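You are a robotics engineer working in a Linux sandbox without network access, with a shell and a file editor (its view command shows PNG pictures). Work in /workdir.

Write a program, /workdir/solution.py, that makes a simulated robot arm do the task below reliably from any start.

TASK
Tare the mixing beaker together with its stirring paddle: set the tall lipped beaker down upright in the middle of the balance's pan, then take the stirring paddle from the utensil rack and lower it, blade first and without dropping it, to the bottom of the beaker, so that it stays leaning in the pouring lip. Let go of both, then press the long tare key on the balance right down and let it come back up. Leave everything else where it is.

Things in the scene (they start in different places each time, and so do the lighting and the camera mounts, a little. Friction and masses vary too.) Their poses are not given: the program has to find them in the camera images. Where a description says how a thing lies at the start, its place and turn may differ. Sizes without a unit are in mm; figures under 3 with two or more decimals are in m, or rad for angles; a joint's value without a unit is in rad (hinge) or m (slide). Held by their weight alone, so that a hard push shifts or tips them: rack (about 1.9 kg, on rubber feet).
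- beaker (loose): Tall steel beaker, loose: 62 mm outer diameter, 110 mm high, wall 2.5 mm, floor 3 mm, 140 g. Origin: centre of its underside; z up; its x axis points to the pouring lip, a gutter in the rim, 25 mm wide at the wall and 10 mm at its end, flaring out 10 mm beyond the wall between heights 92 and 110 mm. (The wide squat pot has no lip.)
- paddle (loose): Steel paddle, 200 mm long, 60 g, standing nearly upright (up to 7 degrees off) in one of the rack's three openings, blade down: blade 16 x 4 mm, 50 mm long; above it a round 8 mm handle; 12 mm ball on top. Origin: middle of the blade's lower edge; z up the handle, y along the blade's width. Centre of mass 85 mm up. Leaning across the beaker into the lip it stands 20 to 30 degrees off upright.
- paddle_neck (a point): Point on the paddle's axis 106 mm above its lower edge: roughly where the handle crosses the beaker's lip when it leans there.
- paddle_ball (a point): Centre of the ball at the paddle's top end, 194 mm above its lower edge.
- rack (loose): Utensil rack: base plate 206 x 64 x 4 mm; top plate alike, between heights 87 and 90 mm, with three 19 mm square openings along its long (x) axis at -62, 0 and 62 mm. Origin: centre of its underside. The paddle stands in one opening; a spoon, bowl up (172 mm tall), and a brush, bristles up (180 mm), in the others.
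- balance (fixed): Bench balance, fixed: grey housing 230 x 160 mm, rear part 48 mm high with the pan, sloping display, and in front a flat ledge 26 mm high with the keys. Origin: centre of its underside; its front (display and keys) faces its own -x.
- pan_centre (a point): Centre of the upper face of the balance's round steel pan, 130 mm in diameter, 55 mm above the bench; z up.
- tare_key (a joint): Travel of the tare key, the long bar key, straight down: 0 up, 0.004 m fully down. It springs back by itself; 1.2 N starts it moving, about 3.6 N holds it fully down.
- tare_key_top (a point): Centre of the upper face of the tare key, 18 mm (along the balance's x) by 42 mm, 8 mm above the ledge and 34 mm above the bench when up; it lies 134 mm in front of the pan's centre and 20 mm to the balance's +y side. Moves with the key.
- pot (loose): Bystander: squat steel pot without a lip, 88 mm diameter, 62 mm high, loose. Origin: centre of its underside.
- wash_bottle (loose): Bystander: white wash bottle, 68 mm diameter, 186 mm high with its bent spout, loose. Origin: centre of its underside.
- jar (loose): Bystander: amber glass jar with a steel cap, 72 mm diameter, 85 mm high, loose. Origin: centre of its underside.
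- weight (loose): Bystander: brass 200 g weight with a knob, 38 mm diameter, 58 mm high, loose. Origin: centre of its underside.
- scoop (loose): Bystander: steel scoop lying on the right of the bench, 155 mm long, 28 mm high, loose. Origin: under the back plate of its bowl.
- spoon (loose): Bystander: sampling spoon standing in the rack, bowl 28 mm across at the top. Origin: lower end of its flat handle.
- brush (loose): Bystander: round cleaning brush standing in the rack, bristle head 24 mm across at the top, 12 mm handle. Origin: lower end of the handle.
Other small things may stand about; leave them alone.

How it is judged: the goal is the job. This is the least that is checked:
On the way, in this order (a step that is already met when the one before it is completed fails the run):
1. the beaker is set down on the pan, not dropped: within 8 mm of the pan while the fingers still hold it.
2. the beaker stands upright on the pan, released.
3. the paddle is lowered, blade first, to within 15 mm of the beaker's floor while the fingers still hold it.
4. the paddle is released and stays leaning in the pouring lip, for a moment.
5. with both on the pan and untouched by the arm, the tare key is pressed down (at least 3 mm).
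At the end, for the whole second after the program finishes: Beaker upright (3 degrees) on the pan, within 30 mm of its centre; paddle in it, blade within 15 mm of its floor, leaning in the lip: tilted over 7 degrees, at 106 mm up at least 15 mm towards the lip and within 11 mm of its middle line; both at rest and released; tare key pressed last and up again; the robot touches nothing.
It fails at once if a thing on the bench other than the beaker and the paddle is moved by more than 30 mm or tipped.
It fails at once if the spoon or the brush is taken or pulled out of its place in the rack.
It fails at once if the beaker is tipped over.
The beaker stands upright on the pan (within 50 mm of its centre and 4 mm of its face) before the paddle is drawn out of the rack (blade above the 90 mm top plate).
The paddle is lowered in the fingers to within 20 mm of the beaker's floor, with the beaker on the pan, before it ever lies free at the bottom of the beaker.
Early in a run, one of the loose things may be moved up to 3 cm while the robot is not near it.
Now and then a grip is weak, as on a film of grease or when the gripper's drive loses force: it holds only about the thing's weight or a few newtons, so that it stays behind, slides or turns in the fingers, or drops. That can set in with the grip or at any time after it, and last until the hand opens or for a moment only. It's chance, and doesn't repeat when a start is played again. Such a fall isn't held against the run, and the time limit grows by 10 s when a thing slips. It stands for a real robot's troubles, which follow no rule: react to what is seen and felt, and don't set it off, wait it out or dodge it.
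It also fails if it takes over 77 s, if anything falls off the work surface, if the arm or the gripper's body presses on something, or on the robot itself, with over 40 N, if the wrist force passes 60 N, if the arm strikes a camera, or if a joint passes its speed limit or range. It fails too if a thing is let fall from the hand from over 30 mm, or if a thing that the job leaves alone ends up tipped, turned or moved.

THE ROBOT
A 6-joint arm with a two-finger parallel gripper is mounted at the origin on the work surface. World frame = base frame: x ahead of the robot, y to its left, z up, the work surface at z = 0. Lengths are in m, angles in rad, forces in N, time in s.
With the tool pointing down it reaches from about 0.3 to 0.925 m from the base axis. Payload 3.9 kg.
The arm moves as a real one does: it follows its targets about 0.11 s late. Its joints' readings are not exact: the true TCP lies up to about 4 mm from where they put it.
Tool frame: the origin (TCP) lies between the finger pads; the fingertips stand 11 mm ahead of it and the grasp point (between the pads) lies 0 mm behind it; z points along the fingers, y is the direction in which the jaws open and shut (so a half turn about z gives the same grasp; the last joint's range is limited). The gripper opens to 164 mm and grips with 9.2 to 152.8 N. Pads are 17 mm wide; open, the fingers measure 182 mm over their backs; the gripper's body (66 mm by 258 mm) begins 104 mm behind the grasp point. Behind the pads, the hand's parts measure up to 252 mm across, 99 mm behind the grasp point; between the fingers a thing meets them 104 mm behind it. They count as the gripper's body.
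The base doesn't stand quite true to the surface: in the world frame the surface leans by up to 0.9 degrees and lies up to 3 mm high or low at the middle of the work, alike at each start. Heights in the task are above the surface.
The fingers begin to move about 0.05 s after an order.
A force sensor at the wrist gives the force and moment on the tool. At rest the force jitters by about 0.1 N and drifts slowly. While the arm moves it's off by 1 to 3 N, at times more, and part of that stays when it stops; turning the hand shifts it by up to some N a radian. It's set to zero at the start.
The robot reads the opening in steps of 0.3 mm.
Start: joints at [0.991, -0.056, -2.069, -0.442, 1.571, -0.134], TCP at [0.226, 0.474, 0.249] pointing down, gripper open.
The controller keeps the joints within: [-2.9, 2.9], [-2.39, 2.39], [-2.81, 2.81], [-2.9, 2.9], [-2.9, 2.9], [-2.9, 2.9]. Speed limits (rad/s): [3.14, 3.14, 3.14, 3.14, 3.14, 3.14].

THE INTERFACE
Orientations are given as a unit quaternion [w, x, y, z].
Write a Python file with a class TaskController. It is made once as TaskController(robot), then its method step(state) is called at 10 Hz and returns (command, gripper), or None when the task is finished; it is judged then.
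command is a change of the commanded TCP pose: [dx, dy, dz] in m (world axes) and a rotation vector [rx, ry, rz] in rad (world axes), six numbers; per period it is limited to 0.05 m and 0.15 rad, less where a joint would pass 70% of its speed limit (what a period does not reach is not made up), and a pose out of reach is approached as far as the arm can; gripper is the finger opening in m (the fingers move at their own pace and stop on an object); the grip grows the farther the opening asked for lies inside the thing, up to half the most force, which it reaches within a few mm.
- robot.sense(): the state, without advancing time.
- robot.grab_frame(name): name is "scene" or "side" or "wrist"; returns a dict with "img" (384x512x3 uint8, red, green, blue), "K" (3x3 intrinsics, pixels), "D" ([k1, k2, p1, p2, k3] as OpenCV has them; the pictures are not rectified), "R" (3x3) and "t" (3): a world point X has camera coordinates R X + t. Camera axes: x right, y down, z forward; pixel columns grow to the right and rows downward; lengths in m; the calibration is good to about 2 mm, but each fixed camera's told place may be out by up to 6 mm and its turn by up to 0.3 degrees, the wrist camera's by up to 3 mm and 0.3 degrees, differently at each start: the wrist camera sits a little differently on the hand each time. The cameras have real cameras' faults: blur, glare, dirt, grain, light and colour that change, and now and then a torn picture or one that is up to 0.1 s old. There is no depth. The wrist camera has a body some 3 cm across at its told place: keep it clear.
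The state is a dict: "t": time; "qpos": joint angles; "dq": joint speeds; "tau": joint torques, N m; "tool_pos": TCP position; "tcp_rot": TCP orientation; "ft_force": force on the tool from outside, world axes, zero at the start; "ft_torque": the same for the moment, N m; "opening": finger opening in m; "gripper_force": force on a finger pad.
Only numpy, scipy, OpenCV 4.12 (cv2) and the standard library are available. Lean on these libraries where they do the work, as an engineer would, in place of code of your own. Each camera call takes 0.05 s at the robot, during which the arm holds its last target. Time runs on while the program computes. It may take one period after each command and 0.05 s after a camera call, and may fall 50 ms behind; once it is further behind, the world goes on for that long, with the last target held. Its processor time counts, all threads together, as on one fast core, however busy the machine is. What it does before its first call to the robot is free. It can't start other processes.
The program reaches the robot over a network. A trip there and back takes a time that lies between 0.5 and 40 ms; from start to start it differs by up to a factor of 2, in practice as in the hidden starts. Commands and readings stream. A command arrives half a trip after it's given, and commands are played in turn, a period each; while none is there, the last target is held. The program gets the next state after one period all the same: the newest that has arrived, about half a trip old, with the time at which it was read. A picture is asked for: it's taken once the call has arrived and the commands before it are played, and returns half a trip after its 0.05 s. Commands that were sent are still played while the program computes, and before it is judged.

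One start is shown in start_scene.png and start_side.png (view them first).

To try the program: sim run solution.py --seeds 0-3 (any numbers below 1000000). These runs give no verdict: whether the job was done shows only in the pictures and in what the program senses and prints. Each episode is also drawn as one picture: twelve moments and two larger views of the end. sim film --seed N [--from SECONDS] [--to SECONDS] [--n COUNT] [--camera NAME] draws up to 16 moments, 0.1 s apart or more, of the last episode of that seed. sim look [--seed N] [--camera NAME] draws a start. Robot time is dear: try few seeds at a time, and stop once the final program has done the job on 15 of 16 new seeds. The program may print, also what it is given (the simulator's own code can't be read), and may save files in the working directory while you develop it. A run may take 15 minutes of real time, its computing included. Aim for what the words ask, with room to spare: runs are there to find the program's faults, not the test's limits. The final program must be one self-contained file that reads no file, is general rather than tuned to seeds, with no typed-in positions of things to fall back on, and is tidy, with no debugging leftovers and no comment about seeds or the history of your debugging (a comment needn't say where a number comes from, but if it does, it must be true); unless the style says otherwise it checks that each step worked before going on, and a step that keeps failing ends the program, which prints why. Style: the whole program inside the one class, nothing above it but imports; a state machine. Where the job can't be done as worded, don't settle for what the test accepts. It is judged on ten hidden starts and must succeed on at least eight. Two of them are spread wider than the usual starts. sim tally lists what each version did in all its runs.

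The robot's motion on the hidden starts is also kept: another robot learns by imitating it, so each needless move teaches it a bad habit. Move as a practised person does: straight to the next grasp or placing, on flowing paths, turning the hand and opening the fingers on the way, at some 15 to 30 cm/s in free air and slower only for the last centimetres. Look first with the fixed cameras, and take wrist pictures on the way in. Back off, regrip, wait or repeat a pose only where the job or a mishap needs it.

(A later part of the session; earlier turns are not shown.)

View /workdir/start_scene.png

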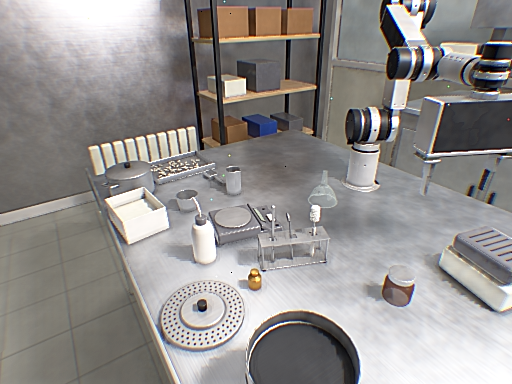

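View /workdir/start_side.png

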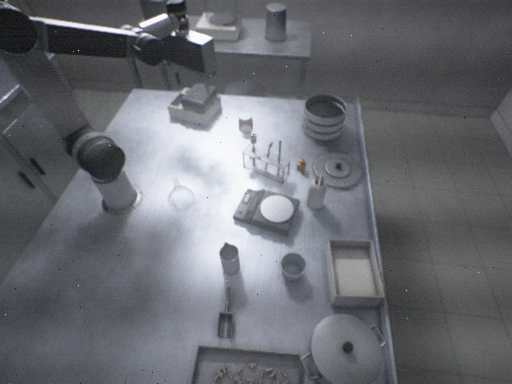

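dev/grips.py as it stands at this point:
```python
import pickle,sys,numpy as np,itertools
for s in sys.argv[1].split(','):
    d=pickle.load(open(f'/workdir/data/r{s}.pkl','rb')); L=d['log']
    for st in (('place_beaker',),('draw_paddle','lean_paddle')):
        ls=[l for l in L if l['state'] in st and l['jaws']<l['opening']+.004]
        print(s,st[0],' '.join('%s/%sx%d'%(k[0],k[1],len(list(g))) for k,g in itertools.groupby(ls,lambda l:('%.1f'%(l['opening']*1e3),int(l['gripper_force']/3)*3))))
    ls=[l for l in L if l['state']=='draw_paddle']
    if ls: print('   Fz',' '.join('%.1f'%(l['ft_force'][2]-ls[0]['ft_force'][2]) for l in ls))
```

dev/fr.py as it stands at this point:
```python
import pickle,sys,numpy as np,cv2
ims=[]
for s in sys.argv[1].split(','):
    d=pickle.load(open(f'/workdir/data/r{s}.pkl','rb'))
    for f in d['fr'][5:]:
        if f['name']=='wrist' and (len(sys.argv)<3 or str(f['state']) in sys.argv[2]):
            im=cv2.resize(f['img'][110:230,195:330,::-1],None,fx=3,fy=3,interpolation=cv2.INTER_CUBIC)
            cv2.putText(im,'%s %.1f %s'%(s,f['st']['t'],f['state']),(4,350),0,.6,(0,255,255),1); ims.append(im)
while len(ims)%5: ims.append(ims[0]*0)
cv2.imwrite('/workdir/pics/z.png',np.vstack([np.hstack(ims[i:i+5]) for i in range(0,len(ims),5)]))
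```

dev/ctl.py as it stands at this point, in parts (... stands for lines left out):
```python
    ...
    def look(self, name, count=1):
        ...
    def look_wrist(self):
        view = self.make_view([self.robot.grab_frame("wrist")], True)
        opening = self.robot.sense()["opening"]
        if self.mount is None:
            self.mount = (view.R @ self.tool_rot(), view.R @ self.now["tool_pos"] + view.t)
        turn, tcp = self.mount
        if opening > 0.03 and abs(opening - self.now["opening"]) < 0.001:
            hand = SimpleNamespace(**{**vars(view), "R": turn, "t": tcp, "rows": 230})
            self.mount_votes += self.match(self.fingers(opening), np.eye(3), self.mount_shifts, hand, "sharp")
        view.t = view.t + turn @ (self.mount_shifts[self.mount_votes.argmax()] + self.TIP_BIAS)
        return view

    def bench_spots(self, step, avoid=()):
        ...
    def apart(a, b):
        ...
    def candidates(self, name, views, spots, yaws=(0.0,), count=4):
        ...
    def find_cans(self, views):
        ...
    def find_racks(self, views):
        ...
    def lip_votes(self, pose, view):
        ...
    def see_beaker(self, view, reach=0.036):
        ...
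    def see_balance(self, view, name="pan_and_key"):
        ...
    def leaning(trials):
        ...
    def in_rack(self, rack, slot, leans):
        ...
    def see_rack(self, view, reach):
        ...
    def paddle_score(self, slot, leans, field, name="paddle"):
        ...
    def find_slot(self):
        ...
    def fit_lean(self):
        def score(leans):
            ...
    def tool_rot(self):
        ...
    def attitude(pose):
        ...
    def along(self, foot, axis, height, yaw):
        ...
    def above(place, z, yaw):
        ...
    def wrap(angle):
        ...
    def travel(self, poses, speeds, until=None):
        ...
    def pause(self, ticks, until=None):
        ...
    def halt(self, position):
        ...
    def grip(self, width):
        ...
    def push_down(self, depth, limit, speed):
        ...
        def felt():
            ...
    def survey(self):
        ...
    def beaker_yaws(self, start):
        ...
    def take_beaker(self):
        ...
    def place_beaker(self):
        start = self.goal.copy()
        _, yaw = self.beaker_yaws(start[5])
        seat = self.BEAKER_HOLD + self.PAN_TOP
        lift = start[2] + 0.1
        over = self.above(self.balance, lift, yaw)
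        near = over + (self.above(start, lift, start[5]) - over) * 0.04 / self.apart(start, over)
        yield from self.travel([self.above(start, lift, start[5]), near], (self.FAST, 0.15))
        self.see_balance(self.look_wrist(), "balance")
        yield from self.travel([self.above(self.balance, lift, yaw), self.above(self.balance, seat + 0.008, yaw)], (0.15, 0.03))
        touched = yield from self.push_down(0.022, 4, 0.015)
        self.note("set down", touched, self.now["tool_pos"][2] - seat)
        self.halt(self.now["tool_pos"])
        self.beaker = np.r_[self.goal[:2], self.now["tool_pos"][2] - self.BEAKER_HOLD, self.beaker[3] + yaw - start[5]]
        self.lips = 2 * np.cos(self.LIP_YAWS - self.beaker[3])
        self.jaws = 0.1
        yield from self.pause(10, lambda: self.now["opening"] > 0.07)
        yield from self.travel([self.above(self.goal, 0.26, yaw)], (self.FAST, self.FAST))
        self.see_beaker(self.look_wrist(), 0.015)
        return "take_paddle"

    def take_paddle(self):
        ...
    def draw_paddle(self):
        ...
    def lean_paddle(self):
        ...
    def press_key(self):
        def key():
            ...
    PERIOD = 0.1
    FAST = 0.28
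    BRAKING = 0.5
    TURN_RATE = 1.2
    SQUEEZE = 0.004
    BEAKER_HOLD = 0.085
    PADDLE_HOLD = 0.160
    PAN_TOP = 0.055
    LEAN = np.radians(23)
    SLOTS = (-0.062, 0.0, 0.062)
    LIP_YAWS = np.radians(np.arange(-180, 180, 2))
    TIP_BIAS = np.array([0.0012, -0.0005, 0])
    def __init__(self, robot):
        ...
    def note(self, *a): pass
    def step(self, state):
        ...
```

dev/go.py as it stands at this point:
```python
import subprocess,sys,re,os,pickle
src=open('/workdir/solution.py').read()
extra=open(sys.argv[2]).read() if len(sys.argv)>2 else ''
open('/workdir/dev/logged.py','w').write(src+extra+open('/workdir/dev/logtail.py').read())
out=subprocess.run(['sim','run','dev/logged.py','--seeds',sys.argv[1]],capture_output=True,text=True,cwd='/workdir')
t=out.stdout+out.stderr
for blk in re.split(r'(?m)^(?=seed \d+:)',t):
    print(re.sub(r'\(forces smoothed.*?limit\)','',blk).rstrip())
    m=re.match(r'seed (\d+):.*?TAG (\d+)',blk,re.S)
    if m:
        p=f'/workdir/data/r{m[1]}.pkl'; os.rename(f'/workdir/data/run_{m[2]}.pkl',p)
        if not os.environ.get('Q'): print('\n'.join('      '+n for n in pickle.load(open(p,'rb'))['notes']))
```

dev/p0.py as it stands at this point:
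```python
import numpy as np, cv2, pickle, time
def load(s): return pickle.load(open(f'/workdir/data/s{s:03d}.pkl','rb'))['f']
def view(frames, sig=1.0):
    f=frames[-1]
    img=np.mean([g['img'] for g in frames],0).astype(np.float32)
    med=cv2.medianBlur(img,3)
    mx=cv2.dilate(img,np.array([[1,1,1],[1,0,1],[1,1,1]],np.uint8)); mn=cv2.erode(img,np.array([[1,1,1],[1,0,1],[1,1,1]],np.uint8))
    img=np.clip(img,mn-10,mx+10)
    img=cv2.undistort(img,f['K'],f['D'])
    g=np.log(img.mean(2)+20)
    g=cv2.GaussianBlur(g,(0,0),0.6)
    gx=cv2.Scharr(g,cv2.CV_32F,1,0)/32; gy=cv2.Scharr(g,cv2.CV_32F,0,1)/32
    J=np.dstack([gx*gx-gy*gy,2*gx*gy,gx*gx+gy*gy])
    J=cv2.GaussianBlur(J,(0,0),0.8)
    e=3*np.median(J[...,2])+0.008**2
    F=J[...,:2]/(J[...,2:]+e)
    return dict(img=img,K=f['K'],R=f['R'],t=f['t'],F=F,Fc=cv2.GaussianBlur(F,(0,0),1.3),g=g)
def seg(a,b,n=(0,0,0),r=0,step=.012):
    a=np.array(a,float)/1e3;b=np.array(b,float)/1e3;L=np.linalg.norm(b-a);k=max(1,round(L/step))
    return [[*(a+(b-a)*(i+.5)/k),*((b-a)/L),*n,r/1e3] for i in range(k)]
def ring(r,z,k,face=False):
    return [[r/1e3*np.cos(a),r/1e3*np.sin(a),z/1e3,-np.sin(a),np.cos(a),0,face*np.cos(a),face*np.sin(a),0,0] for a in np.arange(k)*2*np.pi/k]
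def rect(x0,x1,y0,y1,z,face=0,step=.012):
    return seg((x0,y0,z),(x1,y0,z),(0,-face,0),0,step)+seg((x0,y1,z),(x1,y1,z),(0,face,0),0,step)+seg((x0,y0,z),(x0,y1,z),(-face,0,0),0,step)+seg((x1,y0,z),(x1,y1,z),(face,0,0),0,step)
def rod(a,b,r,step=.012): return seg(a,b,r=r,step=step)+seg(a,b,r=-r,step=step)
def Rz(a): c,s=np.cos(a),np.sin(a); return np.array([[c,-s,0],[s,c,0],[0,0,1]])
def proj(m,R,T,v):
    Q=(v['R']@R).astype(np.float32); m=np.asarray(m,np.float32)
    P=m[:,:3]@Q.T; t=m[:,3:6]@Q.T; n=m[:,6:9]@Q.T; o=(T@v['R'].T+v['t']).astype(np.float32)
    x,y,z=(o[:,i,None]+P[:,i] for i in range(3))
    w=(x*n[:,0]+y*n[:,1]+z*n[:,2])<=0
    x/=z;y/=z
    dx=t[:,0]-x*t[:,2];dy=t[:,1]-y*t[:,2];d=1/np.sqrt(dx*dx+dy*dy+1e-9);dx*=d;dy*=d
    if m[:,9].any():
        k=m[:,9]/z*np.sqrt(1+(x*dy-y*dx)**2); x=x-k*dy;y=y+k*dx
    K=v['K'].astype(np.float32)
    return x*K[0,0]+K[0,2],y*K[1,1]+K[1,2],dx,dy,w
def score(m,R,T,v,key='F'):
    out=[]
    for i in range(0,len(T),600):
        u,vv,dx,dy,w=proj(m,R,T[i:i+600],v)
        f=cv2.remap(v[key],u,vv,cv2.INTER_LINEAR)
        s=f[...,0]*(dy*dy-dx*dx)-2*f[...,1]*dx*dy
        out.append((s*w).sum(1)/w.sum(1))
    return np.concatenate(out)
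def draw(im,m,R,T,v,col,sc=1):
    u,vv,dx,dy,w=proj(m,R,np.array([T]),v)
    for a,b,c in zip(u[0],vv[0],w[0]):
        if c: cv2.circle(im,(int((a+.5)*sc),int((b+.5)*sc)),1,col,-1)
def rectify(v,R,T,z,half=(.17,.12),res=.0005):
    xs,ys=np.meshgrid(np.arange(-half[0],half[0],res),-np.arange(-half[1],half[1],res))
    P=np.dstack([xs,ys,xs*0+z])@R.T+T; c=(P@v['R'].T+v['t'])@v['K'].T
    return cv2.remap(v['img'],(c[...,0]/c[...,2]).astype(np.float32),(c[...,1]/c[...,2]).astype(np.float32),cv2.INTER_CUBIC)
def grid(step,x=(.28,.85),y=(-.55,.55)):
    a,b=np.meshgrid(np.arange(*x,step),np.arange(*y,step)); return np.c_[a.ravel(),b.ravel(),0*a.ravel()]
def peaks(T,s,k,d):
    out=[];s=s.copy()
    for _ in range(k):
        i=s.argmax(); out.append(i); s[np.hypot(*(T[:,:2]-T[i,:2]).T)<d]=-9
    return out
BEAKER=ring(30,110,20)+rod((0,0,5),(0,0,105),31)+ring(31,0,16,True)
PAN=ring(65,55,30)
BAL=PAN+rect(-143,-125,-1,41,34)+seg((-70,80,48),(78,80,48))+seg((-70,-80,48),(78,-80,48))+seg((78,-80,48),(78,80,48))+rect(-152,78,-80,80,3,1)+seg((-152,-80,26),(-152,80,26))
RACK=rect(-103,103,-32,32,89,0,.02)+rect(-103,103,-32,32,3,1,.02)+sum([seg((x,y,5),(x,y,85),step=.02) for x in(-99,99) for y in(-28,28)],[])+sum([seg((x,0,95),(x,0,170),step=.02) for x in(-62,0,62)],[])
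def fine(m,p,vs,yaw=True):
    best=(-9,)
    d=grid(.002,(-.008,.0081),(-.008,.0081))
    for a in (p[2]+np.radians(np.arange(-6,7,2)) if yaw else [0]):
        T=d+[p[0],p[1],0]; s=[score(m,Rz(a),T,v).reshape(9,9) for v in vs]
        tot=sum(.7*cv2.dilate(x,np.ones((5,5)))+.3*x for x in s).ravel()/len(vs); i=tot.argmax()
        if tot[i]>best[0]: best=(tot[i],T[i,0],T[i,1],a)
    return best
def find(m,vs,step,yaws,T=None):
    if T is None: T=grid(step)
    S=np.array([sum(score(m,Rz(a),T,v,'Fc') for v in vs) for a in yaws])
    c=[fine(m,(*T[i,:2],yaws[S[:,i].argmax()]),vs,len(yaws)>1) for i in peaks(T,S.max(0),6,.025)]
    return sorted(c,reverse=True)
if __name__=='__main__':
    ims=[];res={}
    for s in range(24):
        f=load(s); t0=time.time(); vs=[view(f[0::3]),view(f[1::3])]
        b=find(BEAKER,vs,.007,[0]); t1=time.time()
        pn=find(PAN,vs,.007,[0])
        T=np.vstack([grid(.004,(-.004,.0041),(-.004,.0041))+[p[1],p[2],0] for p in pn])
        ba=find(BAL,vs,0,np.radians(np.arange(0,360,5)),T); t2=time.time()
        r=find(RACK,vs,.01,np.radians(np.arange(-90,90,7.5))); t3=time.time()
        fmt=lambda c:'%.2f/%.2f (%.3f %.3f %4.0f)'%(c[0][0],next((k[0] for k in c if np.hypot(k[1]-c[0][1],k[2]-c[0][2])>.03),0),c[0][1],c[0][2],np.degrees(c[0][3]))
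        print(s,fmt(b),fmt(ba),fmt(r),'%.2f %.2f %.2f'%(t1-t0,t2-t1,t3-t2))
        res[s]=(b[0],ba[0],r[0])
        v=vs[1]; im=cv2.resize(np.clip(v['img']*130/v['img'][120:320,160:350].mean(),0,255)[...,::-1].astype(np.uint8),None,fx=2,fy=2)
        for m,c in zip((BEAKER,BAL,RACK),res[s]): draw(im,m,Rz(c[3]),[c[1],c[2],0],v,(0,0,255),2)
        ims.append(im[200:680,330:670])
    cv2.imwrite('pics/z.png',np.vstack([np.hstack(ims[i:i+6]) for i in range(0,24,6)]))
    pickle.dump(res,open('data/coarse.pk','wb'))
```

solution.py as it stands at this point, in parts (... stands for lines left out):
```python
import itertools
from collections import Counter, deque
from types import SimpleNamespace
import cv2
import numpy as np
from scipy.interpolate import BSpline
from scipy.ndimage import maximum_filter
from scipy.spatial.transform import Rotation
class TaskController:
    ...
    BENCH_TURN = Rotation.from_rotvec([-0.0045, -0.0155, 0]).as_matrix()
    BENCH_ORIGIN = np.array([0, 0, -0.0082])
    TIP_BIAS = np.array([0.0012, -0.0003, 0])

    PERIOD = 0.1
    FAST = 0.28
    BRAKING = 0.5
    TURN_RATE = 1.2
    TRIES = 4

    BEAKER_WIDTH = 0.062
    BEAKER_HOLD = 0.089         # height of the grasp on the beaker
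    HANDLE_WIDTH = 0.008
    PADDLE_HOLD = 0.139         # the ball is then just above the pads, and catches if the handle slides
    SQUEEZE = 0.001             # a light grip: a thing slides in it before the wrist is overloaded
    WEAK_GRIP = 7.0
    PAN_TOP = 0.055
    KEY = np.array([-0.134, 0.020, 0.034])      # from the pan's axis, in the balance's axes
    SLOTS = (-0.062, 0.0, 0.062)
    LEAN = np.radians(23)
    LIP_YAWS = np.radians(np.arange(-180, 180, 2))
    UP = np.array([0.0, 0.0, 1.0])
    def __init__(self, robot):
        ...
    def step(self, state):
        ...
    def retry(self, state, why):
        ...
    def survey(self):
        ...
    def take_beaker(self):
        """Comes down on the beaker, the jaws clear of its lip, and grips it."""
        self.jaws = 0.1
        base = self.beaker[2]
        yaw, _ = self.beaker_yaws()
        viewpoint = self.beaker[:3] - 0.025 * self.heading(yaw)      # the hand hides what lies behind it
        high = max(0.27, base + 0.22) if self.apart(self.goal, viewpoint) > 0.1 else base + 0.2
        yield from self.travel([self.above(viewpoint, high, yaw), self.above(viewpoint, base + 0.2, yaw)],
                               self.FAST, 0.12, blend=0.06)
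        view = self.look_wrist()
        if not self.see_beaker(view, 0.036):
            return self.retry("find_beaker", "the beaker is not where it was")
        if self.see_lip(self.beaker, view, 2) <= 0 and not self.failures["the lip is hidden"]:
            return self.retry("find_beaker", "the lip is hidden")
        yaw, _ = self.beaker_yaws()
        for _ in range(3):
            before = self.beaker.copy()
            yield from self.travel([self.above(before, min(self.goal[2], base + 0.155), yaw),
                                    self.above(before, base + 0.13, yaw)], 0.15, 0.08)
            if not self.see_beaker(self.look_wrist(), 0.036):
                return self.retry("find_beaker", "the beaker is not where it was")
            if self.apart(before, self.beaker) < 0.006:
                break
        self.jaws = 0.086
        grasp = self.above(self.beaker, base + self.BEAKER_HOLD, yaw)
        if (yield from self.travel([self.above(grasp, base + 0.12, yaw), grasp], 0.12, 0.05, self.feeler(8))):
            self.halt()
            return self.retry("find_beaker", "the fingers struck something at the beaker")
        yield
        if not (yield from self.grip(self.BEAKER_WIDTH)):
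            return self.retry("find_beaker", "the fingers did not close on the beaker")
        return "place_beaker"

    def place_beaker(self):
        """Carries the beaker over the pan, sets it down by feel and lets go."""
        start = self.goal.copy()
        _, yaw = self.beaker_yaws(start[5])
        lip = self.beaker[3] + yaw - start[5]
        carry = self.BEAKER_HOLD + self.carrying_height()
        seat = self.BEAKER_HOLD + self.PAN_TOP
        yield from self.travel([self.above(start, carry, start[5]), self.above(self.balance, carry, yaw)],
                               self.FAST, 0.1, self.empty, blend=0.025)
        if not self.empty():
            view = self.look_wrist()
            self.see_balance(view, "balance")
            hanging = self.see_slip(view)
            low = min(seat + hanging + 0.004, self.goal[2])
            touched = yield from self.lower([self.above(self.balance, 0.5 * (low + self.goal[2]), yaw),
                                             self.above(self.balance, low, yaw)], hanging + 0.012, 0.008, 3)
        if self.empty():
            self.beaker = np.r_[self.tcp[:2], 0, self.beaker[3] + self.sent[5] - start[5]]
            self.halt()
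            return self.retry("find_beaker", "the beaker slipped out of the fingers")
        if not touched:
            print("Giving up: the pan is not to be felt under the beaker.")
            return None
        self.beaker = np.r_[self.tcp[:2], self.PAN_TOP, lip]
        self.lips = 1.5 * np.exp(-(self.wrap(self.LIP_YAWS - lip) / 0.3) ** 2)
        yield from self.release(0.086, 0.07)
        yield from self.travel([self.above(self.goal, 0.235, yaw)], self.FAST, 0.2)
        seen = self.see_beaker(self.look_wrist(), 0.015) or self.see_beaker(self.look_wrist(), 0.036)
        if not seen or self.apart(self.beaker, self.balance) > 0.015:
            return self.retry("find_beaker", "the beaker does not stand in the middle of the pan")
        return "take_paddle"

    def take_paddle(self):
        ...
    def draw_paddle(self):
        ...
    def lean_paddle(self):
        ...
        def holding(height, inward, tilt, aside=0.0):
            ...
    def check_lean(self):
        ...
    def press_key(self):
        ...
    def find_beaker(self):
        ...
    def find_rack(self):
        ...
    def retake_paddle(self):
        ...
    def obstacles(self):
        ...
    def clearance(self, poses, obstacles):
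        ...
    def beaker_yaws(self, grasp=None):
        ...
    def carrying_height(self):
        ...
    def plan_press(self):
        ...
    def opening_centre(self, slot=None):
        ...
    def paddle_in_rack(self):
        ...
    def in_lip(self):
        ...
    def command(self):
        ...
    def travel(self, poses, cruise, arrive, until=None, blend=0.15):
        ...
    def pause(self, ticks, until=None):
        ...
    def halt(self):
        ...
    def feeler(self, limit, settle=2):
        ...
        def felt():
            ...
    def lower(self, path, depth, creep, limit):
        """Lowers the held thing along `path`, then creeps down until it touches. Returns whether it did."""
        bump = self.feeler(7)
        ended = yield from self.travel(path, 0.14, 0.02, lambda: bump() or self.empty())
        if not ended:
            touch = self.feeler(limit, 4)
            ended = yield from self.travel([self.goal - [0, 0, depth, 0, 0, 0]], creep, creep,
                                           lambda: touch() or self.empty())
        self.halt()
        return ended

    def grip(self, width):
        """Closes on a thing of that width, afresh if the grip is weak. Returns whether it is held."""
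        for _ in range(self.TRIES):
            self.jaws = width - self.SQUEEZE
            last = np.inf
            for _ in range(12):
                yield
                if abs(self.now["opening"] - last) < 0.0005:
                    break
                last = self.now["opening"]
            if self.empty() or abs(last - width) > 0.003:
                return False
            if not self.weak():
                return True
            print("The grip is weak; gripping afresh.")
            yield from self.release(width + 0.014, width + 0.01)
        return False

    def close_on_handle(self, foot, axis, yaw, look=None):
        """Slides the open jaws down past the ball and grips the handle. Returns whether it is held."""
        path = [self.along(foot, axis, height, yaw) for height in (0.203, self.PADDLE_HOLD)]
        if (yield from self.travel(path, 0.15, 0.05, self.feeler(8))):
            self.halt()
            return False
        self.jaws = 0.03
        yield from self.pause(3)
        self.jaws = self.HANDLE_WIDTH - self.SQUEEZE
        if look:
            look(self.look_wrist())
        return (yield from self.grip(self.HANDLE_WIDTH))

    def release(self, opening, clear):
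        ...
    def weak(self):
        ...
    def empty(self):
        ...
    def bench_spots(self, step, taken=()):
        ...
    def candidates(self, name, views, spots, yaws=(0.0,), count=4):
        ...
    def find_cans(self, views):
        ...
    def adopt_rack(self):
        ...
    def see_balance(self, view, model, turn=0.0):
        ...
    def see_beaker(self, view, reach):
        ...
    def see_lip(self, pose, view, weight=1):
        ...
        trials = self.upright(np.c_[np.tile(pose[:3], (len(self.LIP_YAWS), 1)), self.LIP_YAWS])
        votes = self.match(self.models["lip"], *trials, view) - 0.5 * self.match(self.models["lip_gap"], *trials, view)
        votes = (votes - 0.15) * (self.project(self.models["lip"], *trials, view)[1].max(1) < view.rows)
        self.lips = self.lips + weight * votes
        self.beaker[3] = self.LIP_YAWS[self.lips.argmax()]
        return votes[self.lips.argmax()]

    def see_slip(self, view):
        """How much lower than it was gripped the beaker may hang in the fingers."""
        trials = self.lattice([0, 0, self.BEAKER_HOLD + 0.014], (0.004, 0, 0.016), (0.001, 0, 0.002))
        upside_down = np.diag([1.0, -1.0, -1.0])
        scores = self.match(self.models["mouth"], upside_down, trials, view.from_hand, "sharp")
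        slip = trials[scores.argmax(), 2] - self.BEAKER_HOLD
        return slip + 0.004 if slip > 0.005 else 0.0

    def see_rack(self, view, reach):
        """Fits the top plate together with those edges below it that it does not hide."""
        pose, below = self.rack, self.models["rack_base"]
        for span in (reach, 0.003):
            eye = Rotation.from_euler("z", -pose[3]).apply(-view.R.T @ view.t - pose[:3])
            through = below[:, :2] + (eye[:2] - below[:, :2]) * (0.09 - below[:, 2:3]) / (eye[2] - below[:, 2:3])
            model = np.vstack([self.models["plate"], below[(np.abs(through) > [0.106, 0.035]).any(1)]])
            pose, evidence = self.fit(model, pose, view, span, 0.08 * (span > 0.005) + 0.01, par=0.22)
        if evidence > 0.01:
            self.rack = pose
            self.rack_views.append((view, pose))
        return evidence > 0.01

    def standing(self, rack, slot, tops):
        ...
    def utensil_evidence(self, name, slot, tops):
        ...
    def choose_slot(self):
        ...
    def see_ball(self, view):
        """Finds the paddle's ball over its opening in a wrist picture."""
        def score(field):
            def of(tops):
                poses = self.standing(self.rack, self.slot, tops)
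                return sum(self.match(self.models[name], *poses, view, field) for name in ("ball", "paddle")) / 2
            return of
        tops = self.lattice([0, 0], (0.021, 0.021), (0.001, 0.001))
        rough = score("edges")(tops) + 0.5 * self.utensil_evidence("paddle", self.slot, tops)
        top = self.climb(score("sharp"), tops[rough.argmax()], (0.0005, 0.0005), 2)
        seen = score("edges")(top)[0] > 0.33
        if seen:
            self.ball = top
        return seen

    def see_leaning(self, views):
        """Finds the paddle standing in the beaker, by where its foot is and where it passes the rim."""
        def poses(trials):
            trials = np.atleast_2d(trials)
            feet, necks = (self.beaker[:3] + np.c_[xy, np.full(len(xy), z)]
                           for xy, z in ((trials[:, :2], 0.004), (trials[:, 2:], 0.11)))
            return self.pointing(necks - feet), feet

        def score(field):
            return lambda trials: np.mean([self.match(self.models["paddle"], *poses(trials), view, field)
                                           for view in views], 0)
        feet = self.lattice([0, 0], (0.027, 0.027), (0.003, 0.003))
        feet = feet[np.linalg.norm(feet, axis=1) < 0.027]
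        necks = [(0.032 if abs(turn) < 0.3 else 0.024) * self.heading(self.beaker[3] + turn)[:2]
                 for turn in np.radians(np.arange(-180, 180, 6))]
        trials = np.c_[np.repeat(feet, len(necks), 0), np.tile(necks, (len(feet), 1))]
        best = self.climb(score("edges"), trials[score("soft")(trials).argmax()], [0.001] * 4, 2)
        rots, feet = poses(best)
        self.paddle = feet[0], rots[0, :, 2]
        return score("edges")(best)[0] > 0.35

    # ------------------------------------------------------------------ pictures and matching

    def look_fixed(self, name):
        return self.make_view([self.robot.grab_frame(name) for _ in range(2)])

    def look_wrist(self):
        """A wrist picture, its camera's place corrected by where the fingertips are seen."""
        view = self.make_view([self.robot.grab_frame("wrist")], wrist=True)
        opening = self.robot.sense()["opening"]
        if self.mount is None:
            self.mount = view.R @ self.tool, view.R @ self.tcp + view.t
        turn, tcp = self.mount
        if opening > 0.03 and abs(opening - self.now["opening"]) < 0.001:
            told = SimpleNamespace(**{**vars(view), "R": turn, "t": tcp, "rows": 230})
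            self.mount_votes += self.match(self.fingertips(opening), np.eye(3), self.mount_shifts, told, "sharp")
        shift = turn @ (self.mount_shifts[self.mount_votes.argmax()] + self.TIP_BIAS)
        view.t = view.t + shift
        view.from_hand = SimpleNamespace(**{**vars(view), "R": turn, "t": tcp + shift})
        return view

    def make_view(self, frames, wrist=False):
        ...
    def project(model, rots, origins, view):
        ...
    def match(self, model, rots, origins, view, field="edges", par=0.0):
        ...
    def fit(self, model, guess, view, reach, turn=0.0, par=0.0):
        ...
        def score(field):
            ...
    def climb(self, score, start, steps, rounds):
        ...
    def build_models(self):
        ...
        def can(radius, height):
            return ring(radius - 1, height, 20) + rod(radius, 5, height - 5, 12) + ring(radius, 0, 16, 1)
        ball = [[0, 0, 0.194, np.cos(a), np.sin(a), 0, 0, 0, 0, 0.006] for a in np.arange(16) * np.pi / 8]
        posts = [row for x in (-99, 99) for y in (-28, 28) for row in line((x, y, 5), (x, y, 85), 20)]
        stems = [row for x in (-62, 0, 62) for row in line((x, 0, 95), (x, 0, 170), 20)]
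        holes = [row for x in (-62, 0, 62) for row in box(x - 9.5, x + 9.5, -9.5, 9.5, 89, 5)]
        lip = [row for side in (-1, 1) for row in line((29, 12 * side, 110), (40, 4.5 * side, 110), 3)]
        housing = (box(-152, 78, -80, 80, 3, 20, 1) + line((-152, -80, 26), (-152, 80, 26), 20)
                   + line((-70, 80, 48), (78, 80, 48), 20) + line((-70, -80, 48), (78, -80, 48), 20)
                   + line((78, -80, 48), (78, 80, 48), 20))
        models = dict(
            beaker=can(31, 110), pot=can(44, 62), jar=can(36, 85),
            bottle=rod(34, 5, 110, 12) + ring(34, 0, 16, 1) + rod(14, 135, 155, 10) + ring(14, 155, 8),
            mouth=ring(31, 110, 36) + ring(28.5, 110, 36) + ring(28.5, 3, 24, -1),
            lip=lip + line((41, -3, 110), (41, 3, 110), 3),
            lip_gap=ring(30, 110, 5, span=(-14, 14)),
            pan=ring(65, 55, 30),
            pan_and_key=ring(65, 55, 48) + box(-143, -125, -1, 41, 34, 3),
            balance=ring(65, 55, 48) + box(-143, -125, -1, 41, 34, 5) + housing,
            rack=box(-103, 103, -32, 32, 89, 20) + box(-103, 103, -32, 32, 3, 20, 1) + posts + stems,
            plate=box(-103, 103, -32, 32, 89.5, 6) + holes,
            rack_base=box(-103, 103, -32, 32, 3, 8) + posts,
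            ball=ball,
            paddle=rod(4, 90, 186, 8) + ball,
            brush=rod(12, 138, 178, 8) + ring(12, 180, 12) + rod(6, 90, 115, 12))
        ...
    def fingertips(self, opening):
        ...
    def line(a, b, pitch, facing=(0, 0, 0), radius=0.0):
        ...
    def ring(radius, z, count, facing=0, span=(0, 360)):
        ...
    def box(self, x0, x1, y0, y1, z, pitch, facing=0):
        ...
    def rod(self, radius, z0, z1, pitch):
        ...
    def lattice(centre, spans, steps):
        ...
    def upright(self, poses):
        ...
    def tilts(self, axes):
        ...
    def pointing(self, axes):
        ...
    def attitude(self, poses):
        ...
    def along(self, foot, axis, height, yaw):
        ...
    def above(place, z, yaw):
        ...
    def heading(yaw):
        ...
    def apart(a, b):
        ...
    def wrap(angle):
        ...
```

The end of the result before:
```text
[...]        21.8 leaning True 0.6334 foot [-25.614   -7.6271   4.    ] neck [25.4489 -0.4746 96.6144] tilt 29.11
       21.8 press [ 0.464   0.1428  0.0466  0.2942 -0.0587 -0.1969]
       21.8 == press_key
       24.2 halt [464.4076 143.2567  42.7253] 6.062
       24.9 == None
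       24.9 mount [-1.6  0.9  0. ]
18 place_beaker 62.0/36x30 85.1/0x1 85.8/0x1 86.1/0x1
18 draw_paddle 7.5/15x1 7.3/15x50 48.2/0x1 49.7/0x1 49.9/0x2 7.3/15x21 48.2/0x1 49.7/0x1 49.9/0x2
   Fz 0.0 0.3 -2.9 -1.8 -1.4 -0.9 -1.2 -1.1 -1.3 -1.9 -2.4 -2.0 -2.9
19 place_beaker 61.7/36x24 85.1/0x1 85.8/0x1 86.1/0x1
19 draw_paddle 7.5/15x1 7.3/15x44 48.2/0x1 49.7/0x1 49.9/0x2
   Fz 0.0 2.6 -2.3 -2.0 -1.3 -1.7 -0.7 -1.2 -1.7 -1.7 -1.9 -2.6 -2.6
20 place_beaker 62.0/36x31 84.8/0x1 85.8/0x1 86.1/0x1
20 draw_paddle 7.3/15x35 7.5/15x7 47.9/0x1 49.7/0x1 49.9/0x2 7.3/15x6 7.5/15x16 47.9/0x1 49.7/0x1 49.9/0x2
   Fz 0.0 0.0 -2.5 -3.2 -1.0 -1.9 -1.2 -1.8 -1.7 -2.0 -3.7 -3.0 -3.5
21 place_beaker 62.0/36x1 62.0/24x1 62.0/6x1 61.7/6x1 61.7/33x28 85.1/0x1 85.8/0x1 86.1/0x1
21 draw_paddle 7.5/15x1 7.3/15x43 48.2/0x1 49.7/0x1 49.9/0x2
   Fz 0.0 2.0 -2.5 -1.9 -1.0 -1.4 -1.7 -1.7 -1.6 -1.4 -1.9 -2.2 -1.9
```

```bash
cd /workdir; cat > dev/fr2.py <<'E'
import pickle,sys,numpy as np,cv2
ims=[]
for s in sys.argv[1].split(','):
    d=pickle.load(open(f'/workdir/data/r{s}.pkl','rb'))
    for f in [f for f in d['fr'][5:] if f['name']=='wrist' and str(f['state']) in sys.argv[2]][:int(sys.argv[3])]:
            im=cv2.resize(f['img'][30:230,100:430,::-1],None,fx=1.5,fy=1.5,interpolation=cv2.INTER_CUBIC)
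            cv2.putText(im,'%s %.1f %s'%(s,f['st']['t'],f['state']),(4,294),0,.6,(0,255,255),1); ims.append(im)
while len(ims)%4: ims.append(ims[0]*0)
cv2.imwrite('/workdir/pics/z.png',np.vstack([np.hstack(ims[i:i+4]) for i in range(0,len(ims),4)]))
E
python3 dev/fr2.py 18,20,19,21 check_lean,retake_paddle,None 4
```

View /workdir/pics/z.png

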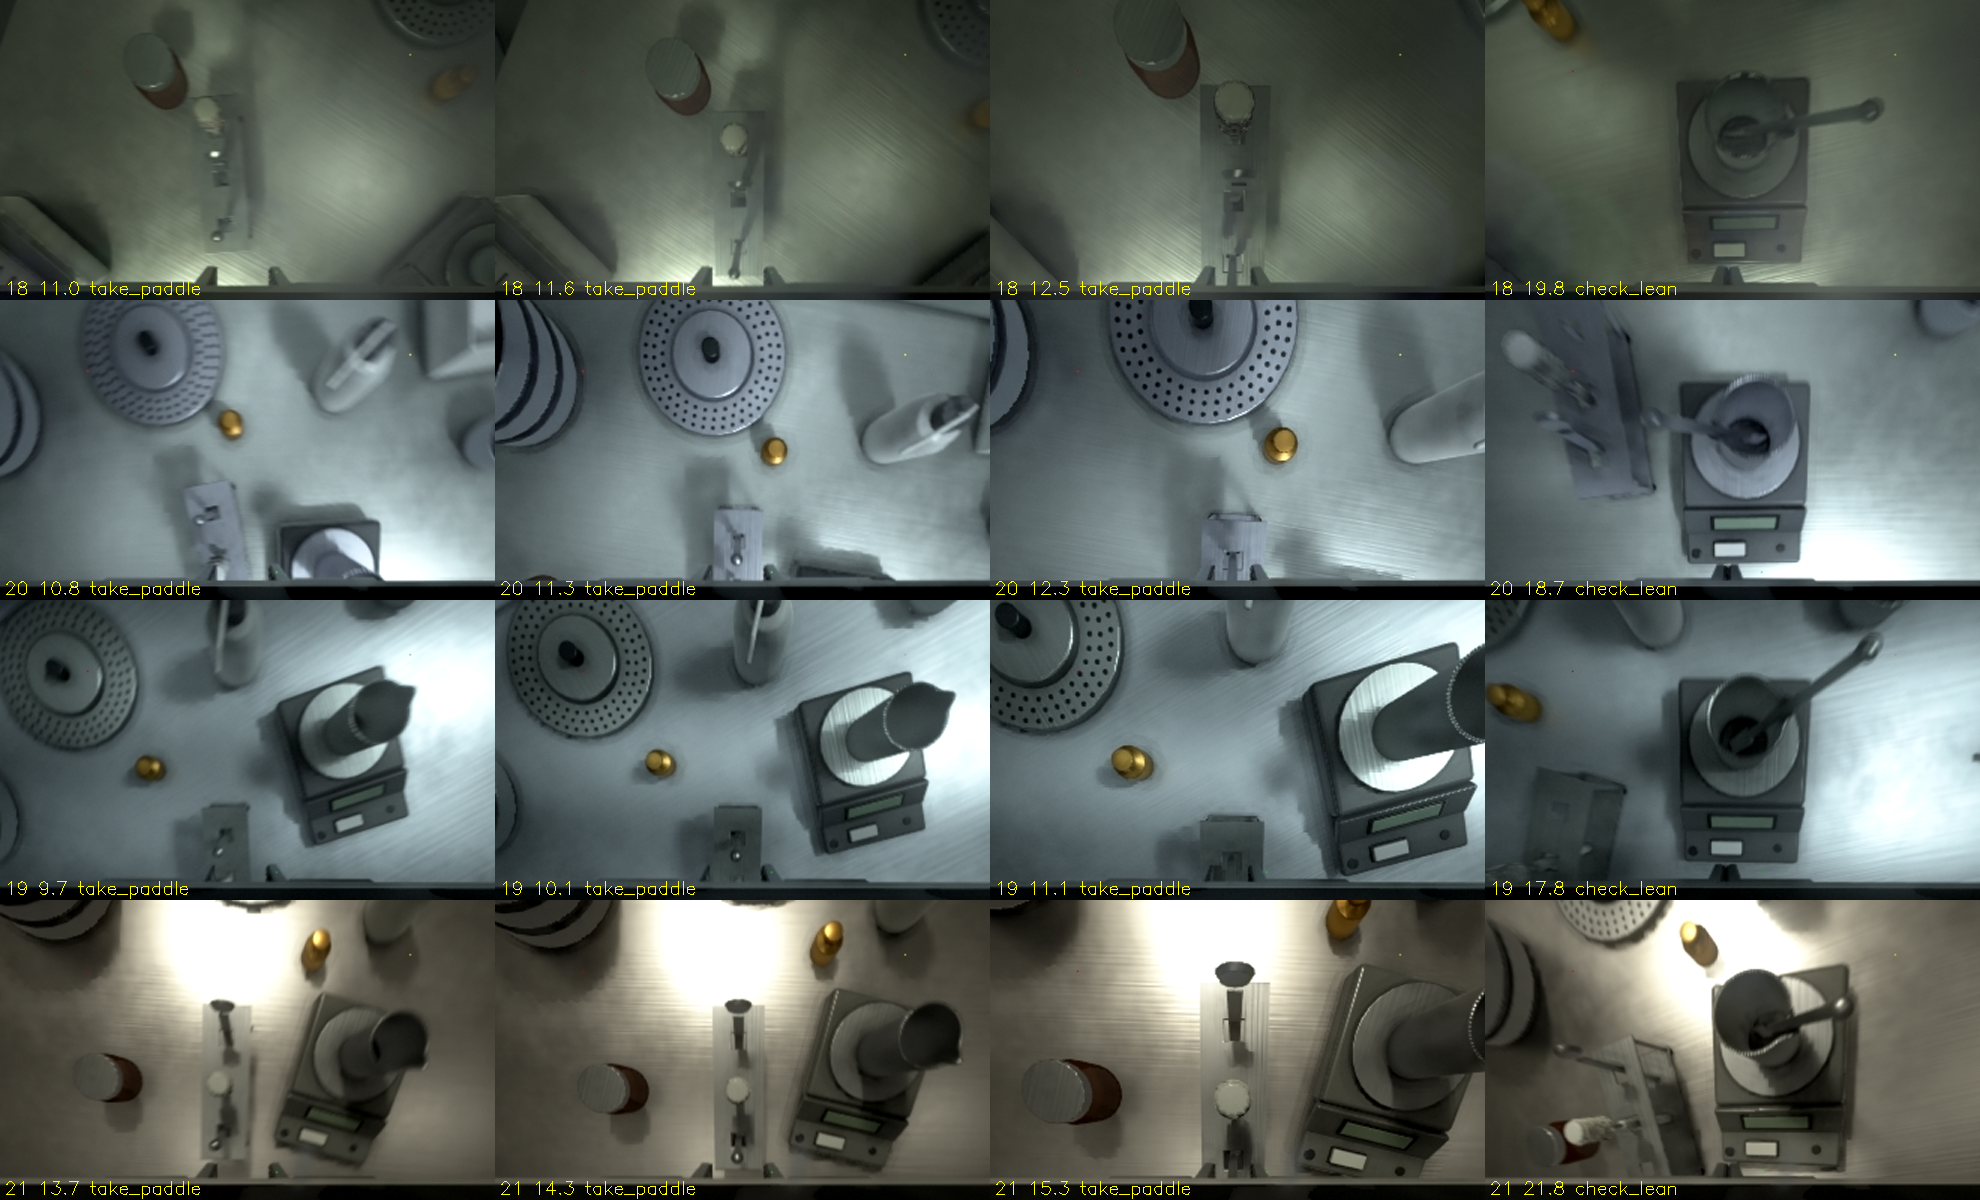

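```bash
cd /workdir; python3 - <<'E'
s=open('solution.py').read()
def rep(a,b):
    global s
    assert s.count(a)==1,a
    s=s.replace(a,b)
a=s.index('        def score(field):\n            return lambda trials: np.mean([self.match(self.models["paddle"], *poses')
b=s.index('    # ------------------------------------------------------------------ pictures')
s=s[:a]+'''        def score(field):
            def of(trials):
                total, model = 0, self.models["handle"]
                for view in views:      # a handle that is long in the picture is the better evidence
                    u, v, *_ = self.project(model[[0, -1]], *poses(trials), view)
                    length = np.hypot(u[:, 0] - u[:, 1], v[:, 0] - v[:, 1])
                    total = total + self.match(model, *poses(trials), view, field, 0.2) * np.sqrt(length / 50)
                return total / len(views)
            return of
        feet = self.lattice([0, 0], (0.027, 0.027), (0.003, 0.003))
        feet = feet[np.linalg.norm(feet, axis=1) < 0.027]
        necks = ([0.024 * self.heading(self.beaker[3] + turn)[:2] for turn in np.radians(np.arange(20, 341, 8))]
                 + [r * self.heading(self.beaker[3] + turn)[:2] for r in (0.03, 0.034) for turn in np.arange(-3, 4) / 12])
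        trials = np.c_[np.repeat(feet, len(necks), 0), np.tile(necks, (len(feet), 1))]
        starts = trials[np.argsort(score("soft")(trials))[-100:]]
        best = self.climb(score("edges"), starts[score("edges")(starts).argmax()], [0.001] * 4, 2)
        rots, feet = poses(best)
        self.paddle = feet[0], rots[0, :, 2]
        return score("edges")(best)[0] > 0.15

'''+s[b:]
rep('''            paddle=rod(4, 90, 186, 8) + ball,
''','''            handle=rod(4, 115, 186, 6) + ball,
            paddle=rod(4, 90, 186, 8) + ball,
''')
a=s.index('    def see_slip'); b=s.index('    def see_rack'); s=s[:a]+s[b:]
rep('''        shift = turn @ (self.mount_shifts[self.mount_votes.argmax()] + self.TIP_BIAS)
        view.t = view.t + shift
        view.from_hand = SimpleNamespace(**{**vars(view), "R": turn, "t": tcp + shift})
''','''        view.t = view.t + turn @ (self.mount_shifts[self.mount_votes.argmax()] + self.TIP_BIAS)
''')
rep('''            view = self.look_wrist()
            self.see_balance(view, "balance")
            hanging = self.see_slip(view)
            low = min(seat + hanging + 0.004, self.goal[2])
            touched = yield from self.lower([self.above(self.balance, 0.5 * (low + self.goal[2]), yaw),
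                                             self.above(self.balance, low, yaw)], hanging + 0.012, 0.008, 3)
''','''            self.see_balance(self.look_wrist(), "balance")
            path = [self.above(self.balance, seat + height, yaw) for height in (0.02, 0.004)]
            touched = yield from self.lower(path, 0.012, 0.008, 3)
''')
a=s.index('        bump = self.feeler(7)'); b=s.index('    def grip(')
s=s[:a]+'''        def until(felt):
            return lambda: felt() or self.empty()
        pace = creep
        if (yield from self.travel(path, 0.14, 0.02, until(self.feeler(7)))):
            self.halt()     # an early bump: ease off, and make sure of it slowly
            yield from self.travel([self.goal + [0, 0, 0.003, 0, 0, 0]], 0.03, 0.03, self.empty)
            yield from self.pause(2, self.empty)
            pace = 0.015
        way = [path[-1], path[-1] - [0, 0, depth, 0, 0, 0]]
        ended = self.empty() or (yield from self.travel(way, pace, pace, until(self.feeler(limit, 4)), blend=0.001))
        self.halt()
        return ended

'''+s[b:]
rep('''    BEAKER_WIDTH = 0.062
''','''    # The fingers are asked a little inside a thing, for a grip of some 20 N: it then slides in
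    # them before a bump can overload the wrist.
    BEAKER_WIDTH, BEAKER_JAWS = 0.062, 0.0614
    HANDLE_WIDTH, HANDLE_JAWS = 0.008, 0.0066
    WEAK_GRIP = 8.0
''')
rep("    HANDLE_WIDTH = 0.008\n","")
a=s.index("    SQUEEZE ="); b=s.index("    PAN_TOP ="); s=s[:a]+s[b:]
rep("self.grip(self.BEAKER_WIDTH)","self.grip(self.BEAKER_WIDTH, self.BEAKER_JAWS)")
rep("self.grip(self.HANDLE_WIDTH)","self.grip(self.HANDLE_WIDTH, self.HANDLE_JAWS)")
rep("def grip(self, width):","def grip(self, width, jaws):")
rep("self.jaws = width - self.SQUEEZE","self.jaws = jaws")
rep("self.jaws = self.HANDLE_WIDTH - self.SQUEEZE","self.jaws = self.HANDLE_JAWS")
open('solution.py','w').write(s)
E
python3 - <<'E'
import re
s=open('/workdir/dev/logtail.py').read()
s=re.sub(r"    def see_slip.*?\n.*?\n","",s)
open('/workdir/dev/logtail.py','w').write(s)
E
cat > dev/off.py <<'E'
import sys; sys.path.insert(0,'/workdir')
from solution import *
import pickle,time,re
np.set_printoptions(precision=2,suppress=True,linewidth=190)
def views(path):
    d=pickle.load(open(path,'rb')); q=[]
    class R:
        def grab_frame(_,n): R.f=q.pop(0); return R.f
        def sense(_): return R.f['st']
    c=TaskController(R()); out=[]
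    for f in [f for f in d['fr'] if f['name']=='wrist']:
        st=f['st']; q.append(f); c.now=st; c.tcp=c.BENCH_TURN.T@(st['tool_pos']-c.BENCH_ORIGIN); c.tool=c.BENCH_TURN.T@Rotation.from_quat(st['tcp_rot'],scalar_first=True).as_matrix()
        v=c.look_wrist(); v.f=f; out.append(v)
    return c,out,d
def nums(l): return [float(x) for x in re.search(r'\[(.*?)\]',l)[1].split()]
E
cat > dev/t6.py <<'E'
from off import *
for s in (18,19,20,21):
    c,V,d=views(f'/workdir/data/r{s}.pkl')
    c.beaker=np.array(nums([n for n in d['notes'] if 'beaker True' in n and ' 0.055' in n][0]))
    for v in V:
        if v.f['state'] in('check_lean','retake_paddle',None):
            b=c.beaker.copy(); old=c.climb
            def cl(sc,*a):
                r=old(sc,*a); c._c=sc(r)[0]; return r
            c.climb=cl; t0=time.time(); o=c.see_leaning([v]); c.climb=old
            f,a=c.paddle; R=Rotation.from_euler('z',-b[3])
            print(s,v.f['state'],'%.1f'%v.f['st']['t'],o,c.in_lip(),'%.2f'%c._c,R.apply(f-b[:3])*1e3,R.apply(f+.106*a-b[:3])*1e3,'%.0f'%np.degrees(np.arccos(a[2])),'%.2fs'%(time.time()-t0))
        elif v.f['state']=='take_paddle':
            old=c.climb
            def cl(sc,*a):
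                r=old(sc,*a); c._c=sc(r)[0]; return r
            c.climb=cl; c.see_leaning([v]); c.climb=old; print('   empty',c._c)
E
OMP_NUM_THREADS=1 python3 dev/t6.py
cat > dev/t7.py <<'E'
from off import *
ims=[]
for s in range(24):
    fr=pickle.load(open(f'/workdir/data/s{s:03d}.pkl','rb')); F=fr['f']
    q={n:[f for f in F if f['name']==n] for n in('scene','side','wrist')}
    class R:
        def grab_frame(_,n): return q[n].pop(0)
        def sense(_): return fr['st']
    c=TaskController(R()); c.step(fr['st'])
    T=c.lattice([0,0],(.012,.012),(.002,.002))
    c.models['spoon']=np.array([[0,.014*np.cos(a),.154+.014*np.sin(a),0,-np.sin(a),np.cos(a),0,0,0,0] for a in np.arange(16)*np.pi/8],np.float32)
    c.models['tip']=np.array(c.rod(4,150,188,5)+c.models['ball'].tolist()[::2],np.float32)
    print(s,c.slot,c.rack[[0,1,3]],*[np.array([c.utensil_evidence(n,k,T).max() for k in c.SLOTS]) for n in('paddle','tip','brush','spoon')])
E
OMP_NUM_THREADS=1 python3 dev/t7.py
```

```text
   empty 0.033807565
   empty 0.0
   empty 0.0
18 check_lean 19.8 True True 0.49 [-23.98  -4.23   4.  ] [28.7   3.35 95.67] 30 0.10s
18 check_lean 20.1 True True 0.71 [-19.44   4.03   4.  ] [31.13  7.2  97.11] 29 0.09s
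18 retake_paddle 20.5 True True 0.71 [-20.31   3.55   4.  ] [30.84  7.13 96.77] 29 0.09s
18 retake_paddle 22.7 False True 0.14 [-27.09  -4.82   4.  ] [25.66  1.8  95.71] 30 0.08s
18 check_lean 26.8 True True 0.50 [-24.42  -4.48   4.  ] [28.26  3.11 95.67] 30 0.09s
18 check_lean 27.1 True True 0.66 [-16.33   4.62   4.  ] [31.66  6.49 98.49] 27 0.10s
18 retake_paddle 27.5 True True 0.71 [-19.68   4.47   4.  ] [31.06  7.25 97.03] 29 0.10s
18 retake_paddle 29.7 False True 0.13 [-29.17  -8.28   4.  ] [24.71  0.66 94.85] 31 0.09s
18 check_lean 31.3 True True 0.50 [-18.11  -0.38   4.  ] [31.    4.19 97.82] 28 0.09s
18 check_lean 31.7 True True 0.68 [-19.     4.28   4.  ] [30.98  7.03 97.44] 28 0.10s
18 retake_paddle 32.0 True True 0.69 [-19.     4.28   4.  ] [30.98  7.03 97.44] 28 0.10s
18 retake_paddle 34.3 True True 0.28 [-30.09  -7.65   4.  ] [23.68  0.72 94.96] 31 0.09s
18 check_lean 40.6 True True 0.45 [-16.71   3.26   4.  ] [28.69  0.1  99.73] 25 0.10s
18 None 43.7 True True 0.85 [-18.36   0.05   4.  ] [29.83  0.87 98.41] 27 0.11s
   empty 0.098343804
   empty 0.100562155
   empty 0.068287194
19 check_lean 17.8 True True 0.48 [-7.86 -3.25  4.  ] [ 31.06  -1.93 102.59] 22 0.09s
19 None 20.9 True True 0.37 [-22.38  -7.85   4.  ] [24.82 -3.11 98.8 ] 27 0.10s
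   empty 0.111032926
   empty 0.0
   empty 0.0
20 check_lean 18.7 True True 0.26 [-21.08   6.32   4.  ] [27.69  3.22 98.06] 27 0.09s
20 check_lean 19.0 True True 0.40 [-28.62   5.29   4.  ] [26.45  0.32 94.43] 31 0.10s
20 retake_paddle 19.4 True True 0.41 [-28.62   5.29   4.  ] [26.45  0.32 94.43] 31 0.10s
20 retake_paddle 21.6 True False 0.17 [ 17.32 -16.18   4.  ] [ 24.07   8.06 106.97] 14 0.09s
20 check_lean 23.3 True True 0.19 [-25.85   9.71   4.  ] [26.11  3.73 96.2 ] 30 0.10s
20 check_lean 23.7 True True 0.45 [-29.19   7.     4.  ] [26.29  1.01 94.12] 32 0.10s
20 retake_paddle 24.0 True True 0.41 [-29.45   6.04   4.  ] [26.41  0.35 93.91] 32 0.10s
20 retake_paddle 26.3 True False 0.16 [ 9.08 -0.94  4.  ] [ 19.51  14.81 108.3 ] 10 0.09s
20 check_lean 27.9 True True 0.18 [-28.13  10.86   4.  ] [24.67  4.15 95.67] 30 0.10s
20 check_lean 28.3 True True 0.47 [-20.61   0.49   4.  ] [29.6  -0.53 97.35] 28 0.10s
20 retake_paddle 28.7 True True 0.36 [-26.81   9.98   4.  ] [27.11  2.45 94.95] 31 0.10s
20 retake_paddle 30.8 True True 0.17 [ 16.18 -18.46   4.  ] [ 22.7    6.79 106.74] 14 0.10s
20 check_lean 37.2 True True 0.22 [-16.92   2.59   4.  ] [ 26.64   2.26 100.64] 24 0.09s
20 check_lean 37.6 True True 0.43 [-26.43   5.72   4.  ] [23.85  1.42 97.22] 28 0.10s
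20 None 37.9 True True 0.31 [ -9.59 -10.32   4.  ] [ 30.55  -3.41 101.86] 23 0.09s
   empty 0.18052232
   empty 0.21093
   empty 0.16293894
21 check_lean 21.8 True True 0.37 [-21.63  -2.12   4.  ] [26.57 -1.48 98.41] 27 0.10s
21 None 24.9 True True 0.68 [-12.69  10.73   4.  ] [ 29.85   3.51 100.82] 24 0.10s
0 0.0 [ 0.42 -0.27  0.28] [-0.16  0.22  0.04] [-0.32  0.37  0.18] [-0.23 -0.1   0.57] [0.01 0.03 0.3 ]
1 0.062 [ 0.59 -0.24  0.44] [-0.14 -0.18  0.35] [-0.27 -0.36  0.13] [ 0.38 -0.31 -0.28] [0.15 0.32 0.26]
2 -0.062 [ 0.57 -0.3   0.12] [ 0.44 -0.28 -0.32] [ 0.5  -0.47 -0.48] [-0.23 -0.39  0.31] [0.16 0.18 0.01]
3 -0.062 [ 0.45 -0.4  -0.19] [ 0.11 -0.16 -0.59] [ 0.4  -0.23 -0.54] [-0.46  0.12 -0.51] [-0.36 -0.22 -0.35]
4 0.0 [ 0.63 -0.29  0.16] [-0.35  0.09 -0.31] [-0.63  0.25 -0.61] [-0.43 -0.37 -0.17] [-0.22  0.36 -0.2 ]
5 0.062 [ 0.43  0.38 -0.19] [-0.24 -0.2  -0.09] [-0.44 -0.08  0.27] [-0.34  0.29 -0.45] [ 0.02  0.28 -0.13]
6 -0.062 [ 0.49  0.29 -0.09] [-0.   -0.34 -0.42] [ 0.09 -0.45 -0.21] [-0.39 -0.43  0.  ] [-0.28  0.12  0.15]
7 -0.062 [ 0.54 -0.26  0.38] [ 0.41 -0.27 -0.07] [ 0.6  -0.27 -0.05] [-0.27 -0.32  0.48] [0.32 0.19 0.19]
8 0.0 [ 0.58  0.21 -0.09] [-0.1   0.19 -0.45] [ 0.02  0.36 -0.54] [ 0.43 -0.3  -0.49] [ 0.31  0.33 -0.09]
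9 0.0 [0.59 0.26 0.28] [-0.33  0.49 -0.23] [-0.37  0.66 -0.33] [-0.43 -0.09  0.21] [-0.02  0.37  0.23]
10 -0.062 [ 0.57 -0.17  0.63] [ 0.4  -0.13 -0.58] [ 0.5  -0.16 -0.7 ] [-0.1   0.46 -0.43] [ 0.34 -0.06 -0.41]
11 0.062 [ 0.4   0.21 -0.26] [-0.17 -0.12  0.32] [-0.1  -0.56  0.24] [ 0.04 -0.4  -0.3 ] [ 0.14 -0.14  0.05]
12 0.0 [ 0.64 -0.27  0.07] [-0.11  0.04 -0.29] [-0.16 -0.11 -0.56] [ 0.4  -0.36 -0.4 ] [ 0.39  0.24 -0.17]
13 0.0 [ 0.45 -0.23 -0.44] [-0.    0.61 -0.19] [ 0.21  0.7  -0.42] [ 0.36 -0.03 -0.25] [ 0.07  0.19 -0.16]
14 -0.062 [ 0.58  0.23 -0.09] [ 0.12 -0.07 -0.27] [ 0.26  0.24 -0.59] [-0.33  0.36 -0.38] [-0.1   0.24 -0.06]
15 0.0 [ 0.61  0.23 -0.07] [-0.5   0.06 -0.32] [-0.53  0.27  0.03] [-0.61 -0.29  0.32] [ 0.03 -0.02  0.19]
16 -0.062 [ 0.43 -0.22  0.  ] [ 0.48 -0.15 -0.09] [ 0.55 -0.51 -0.25] [-0.21 -0.4   0.43] [-0.16 -0.15  0.2 ]
17 0.062 [0.5  0.33 0.28] [-0.26 -0.26  0.31] [-0.21 -0.3   0.52] [ 0.43 -0.45 -0.39] [0.19 0.1  0.37]
18 -0.062 [0.48 0.41 0.52] [-0.13 -0.33 -0.11] [0.23 0.08 0.07] [-0.38 -0.34  0.12] [-0.22 -0.2   0.24]
19 0.062 [ 0.52  0.21 -0.47] [-0.47 -0.32  0.34] [-0.59 -0.13  0.7 ] [-0.58  0.46 -0.23] [-0.27  0.38  0.39]
20 0.062 [0.6  0.18 0.12] [-0.43 -0.09  0.1 ] [-0.67  0.22  0.53] [-0.56  0.49 -0.49] [-0.15  0.25  0.22]
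21 -0.062 [0.53 0.28 0.  ] [-0.22 -0.16 -0.39] [ 0.01  0.24 -0.28] [-0.43  0.4  -0.29] [-0.29  0.37  0.01]
22 0.062 [0.49 0.42 0.66] [-0.28 -0.44  0.09] [ 0.12 -0.68  0.27] [ 0.31 -0.33 -0.41] [ 0.28 -0.18 -0.19]
23 0.0 [ 0.45 -0.32  0.09] [-0.46 -0.04 -0.22] [-0.76  0.25 -0.41] [-0.45 -0.4  -0.04] [-0.67  0.1   0.  ]
```

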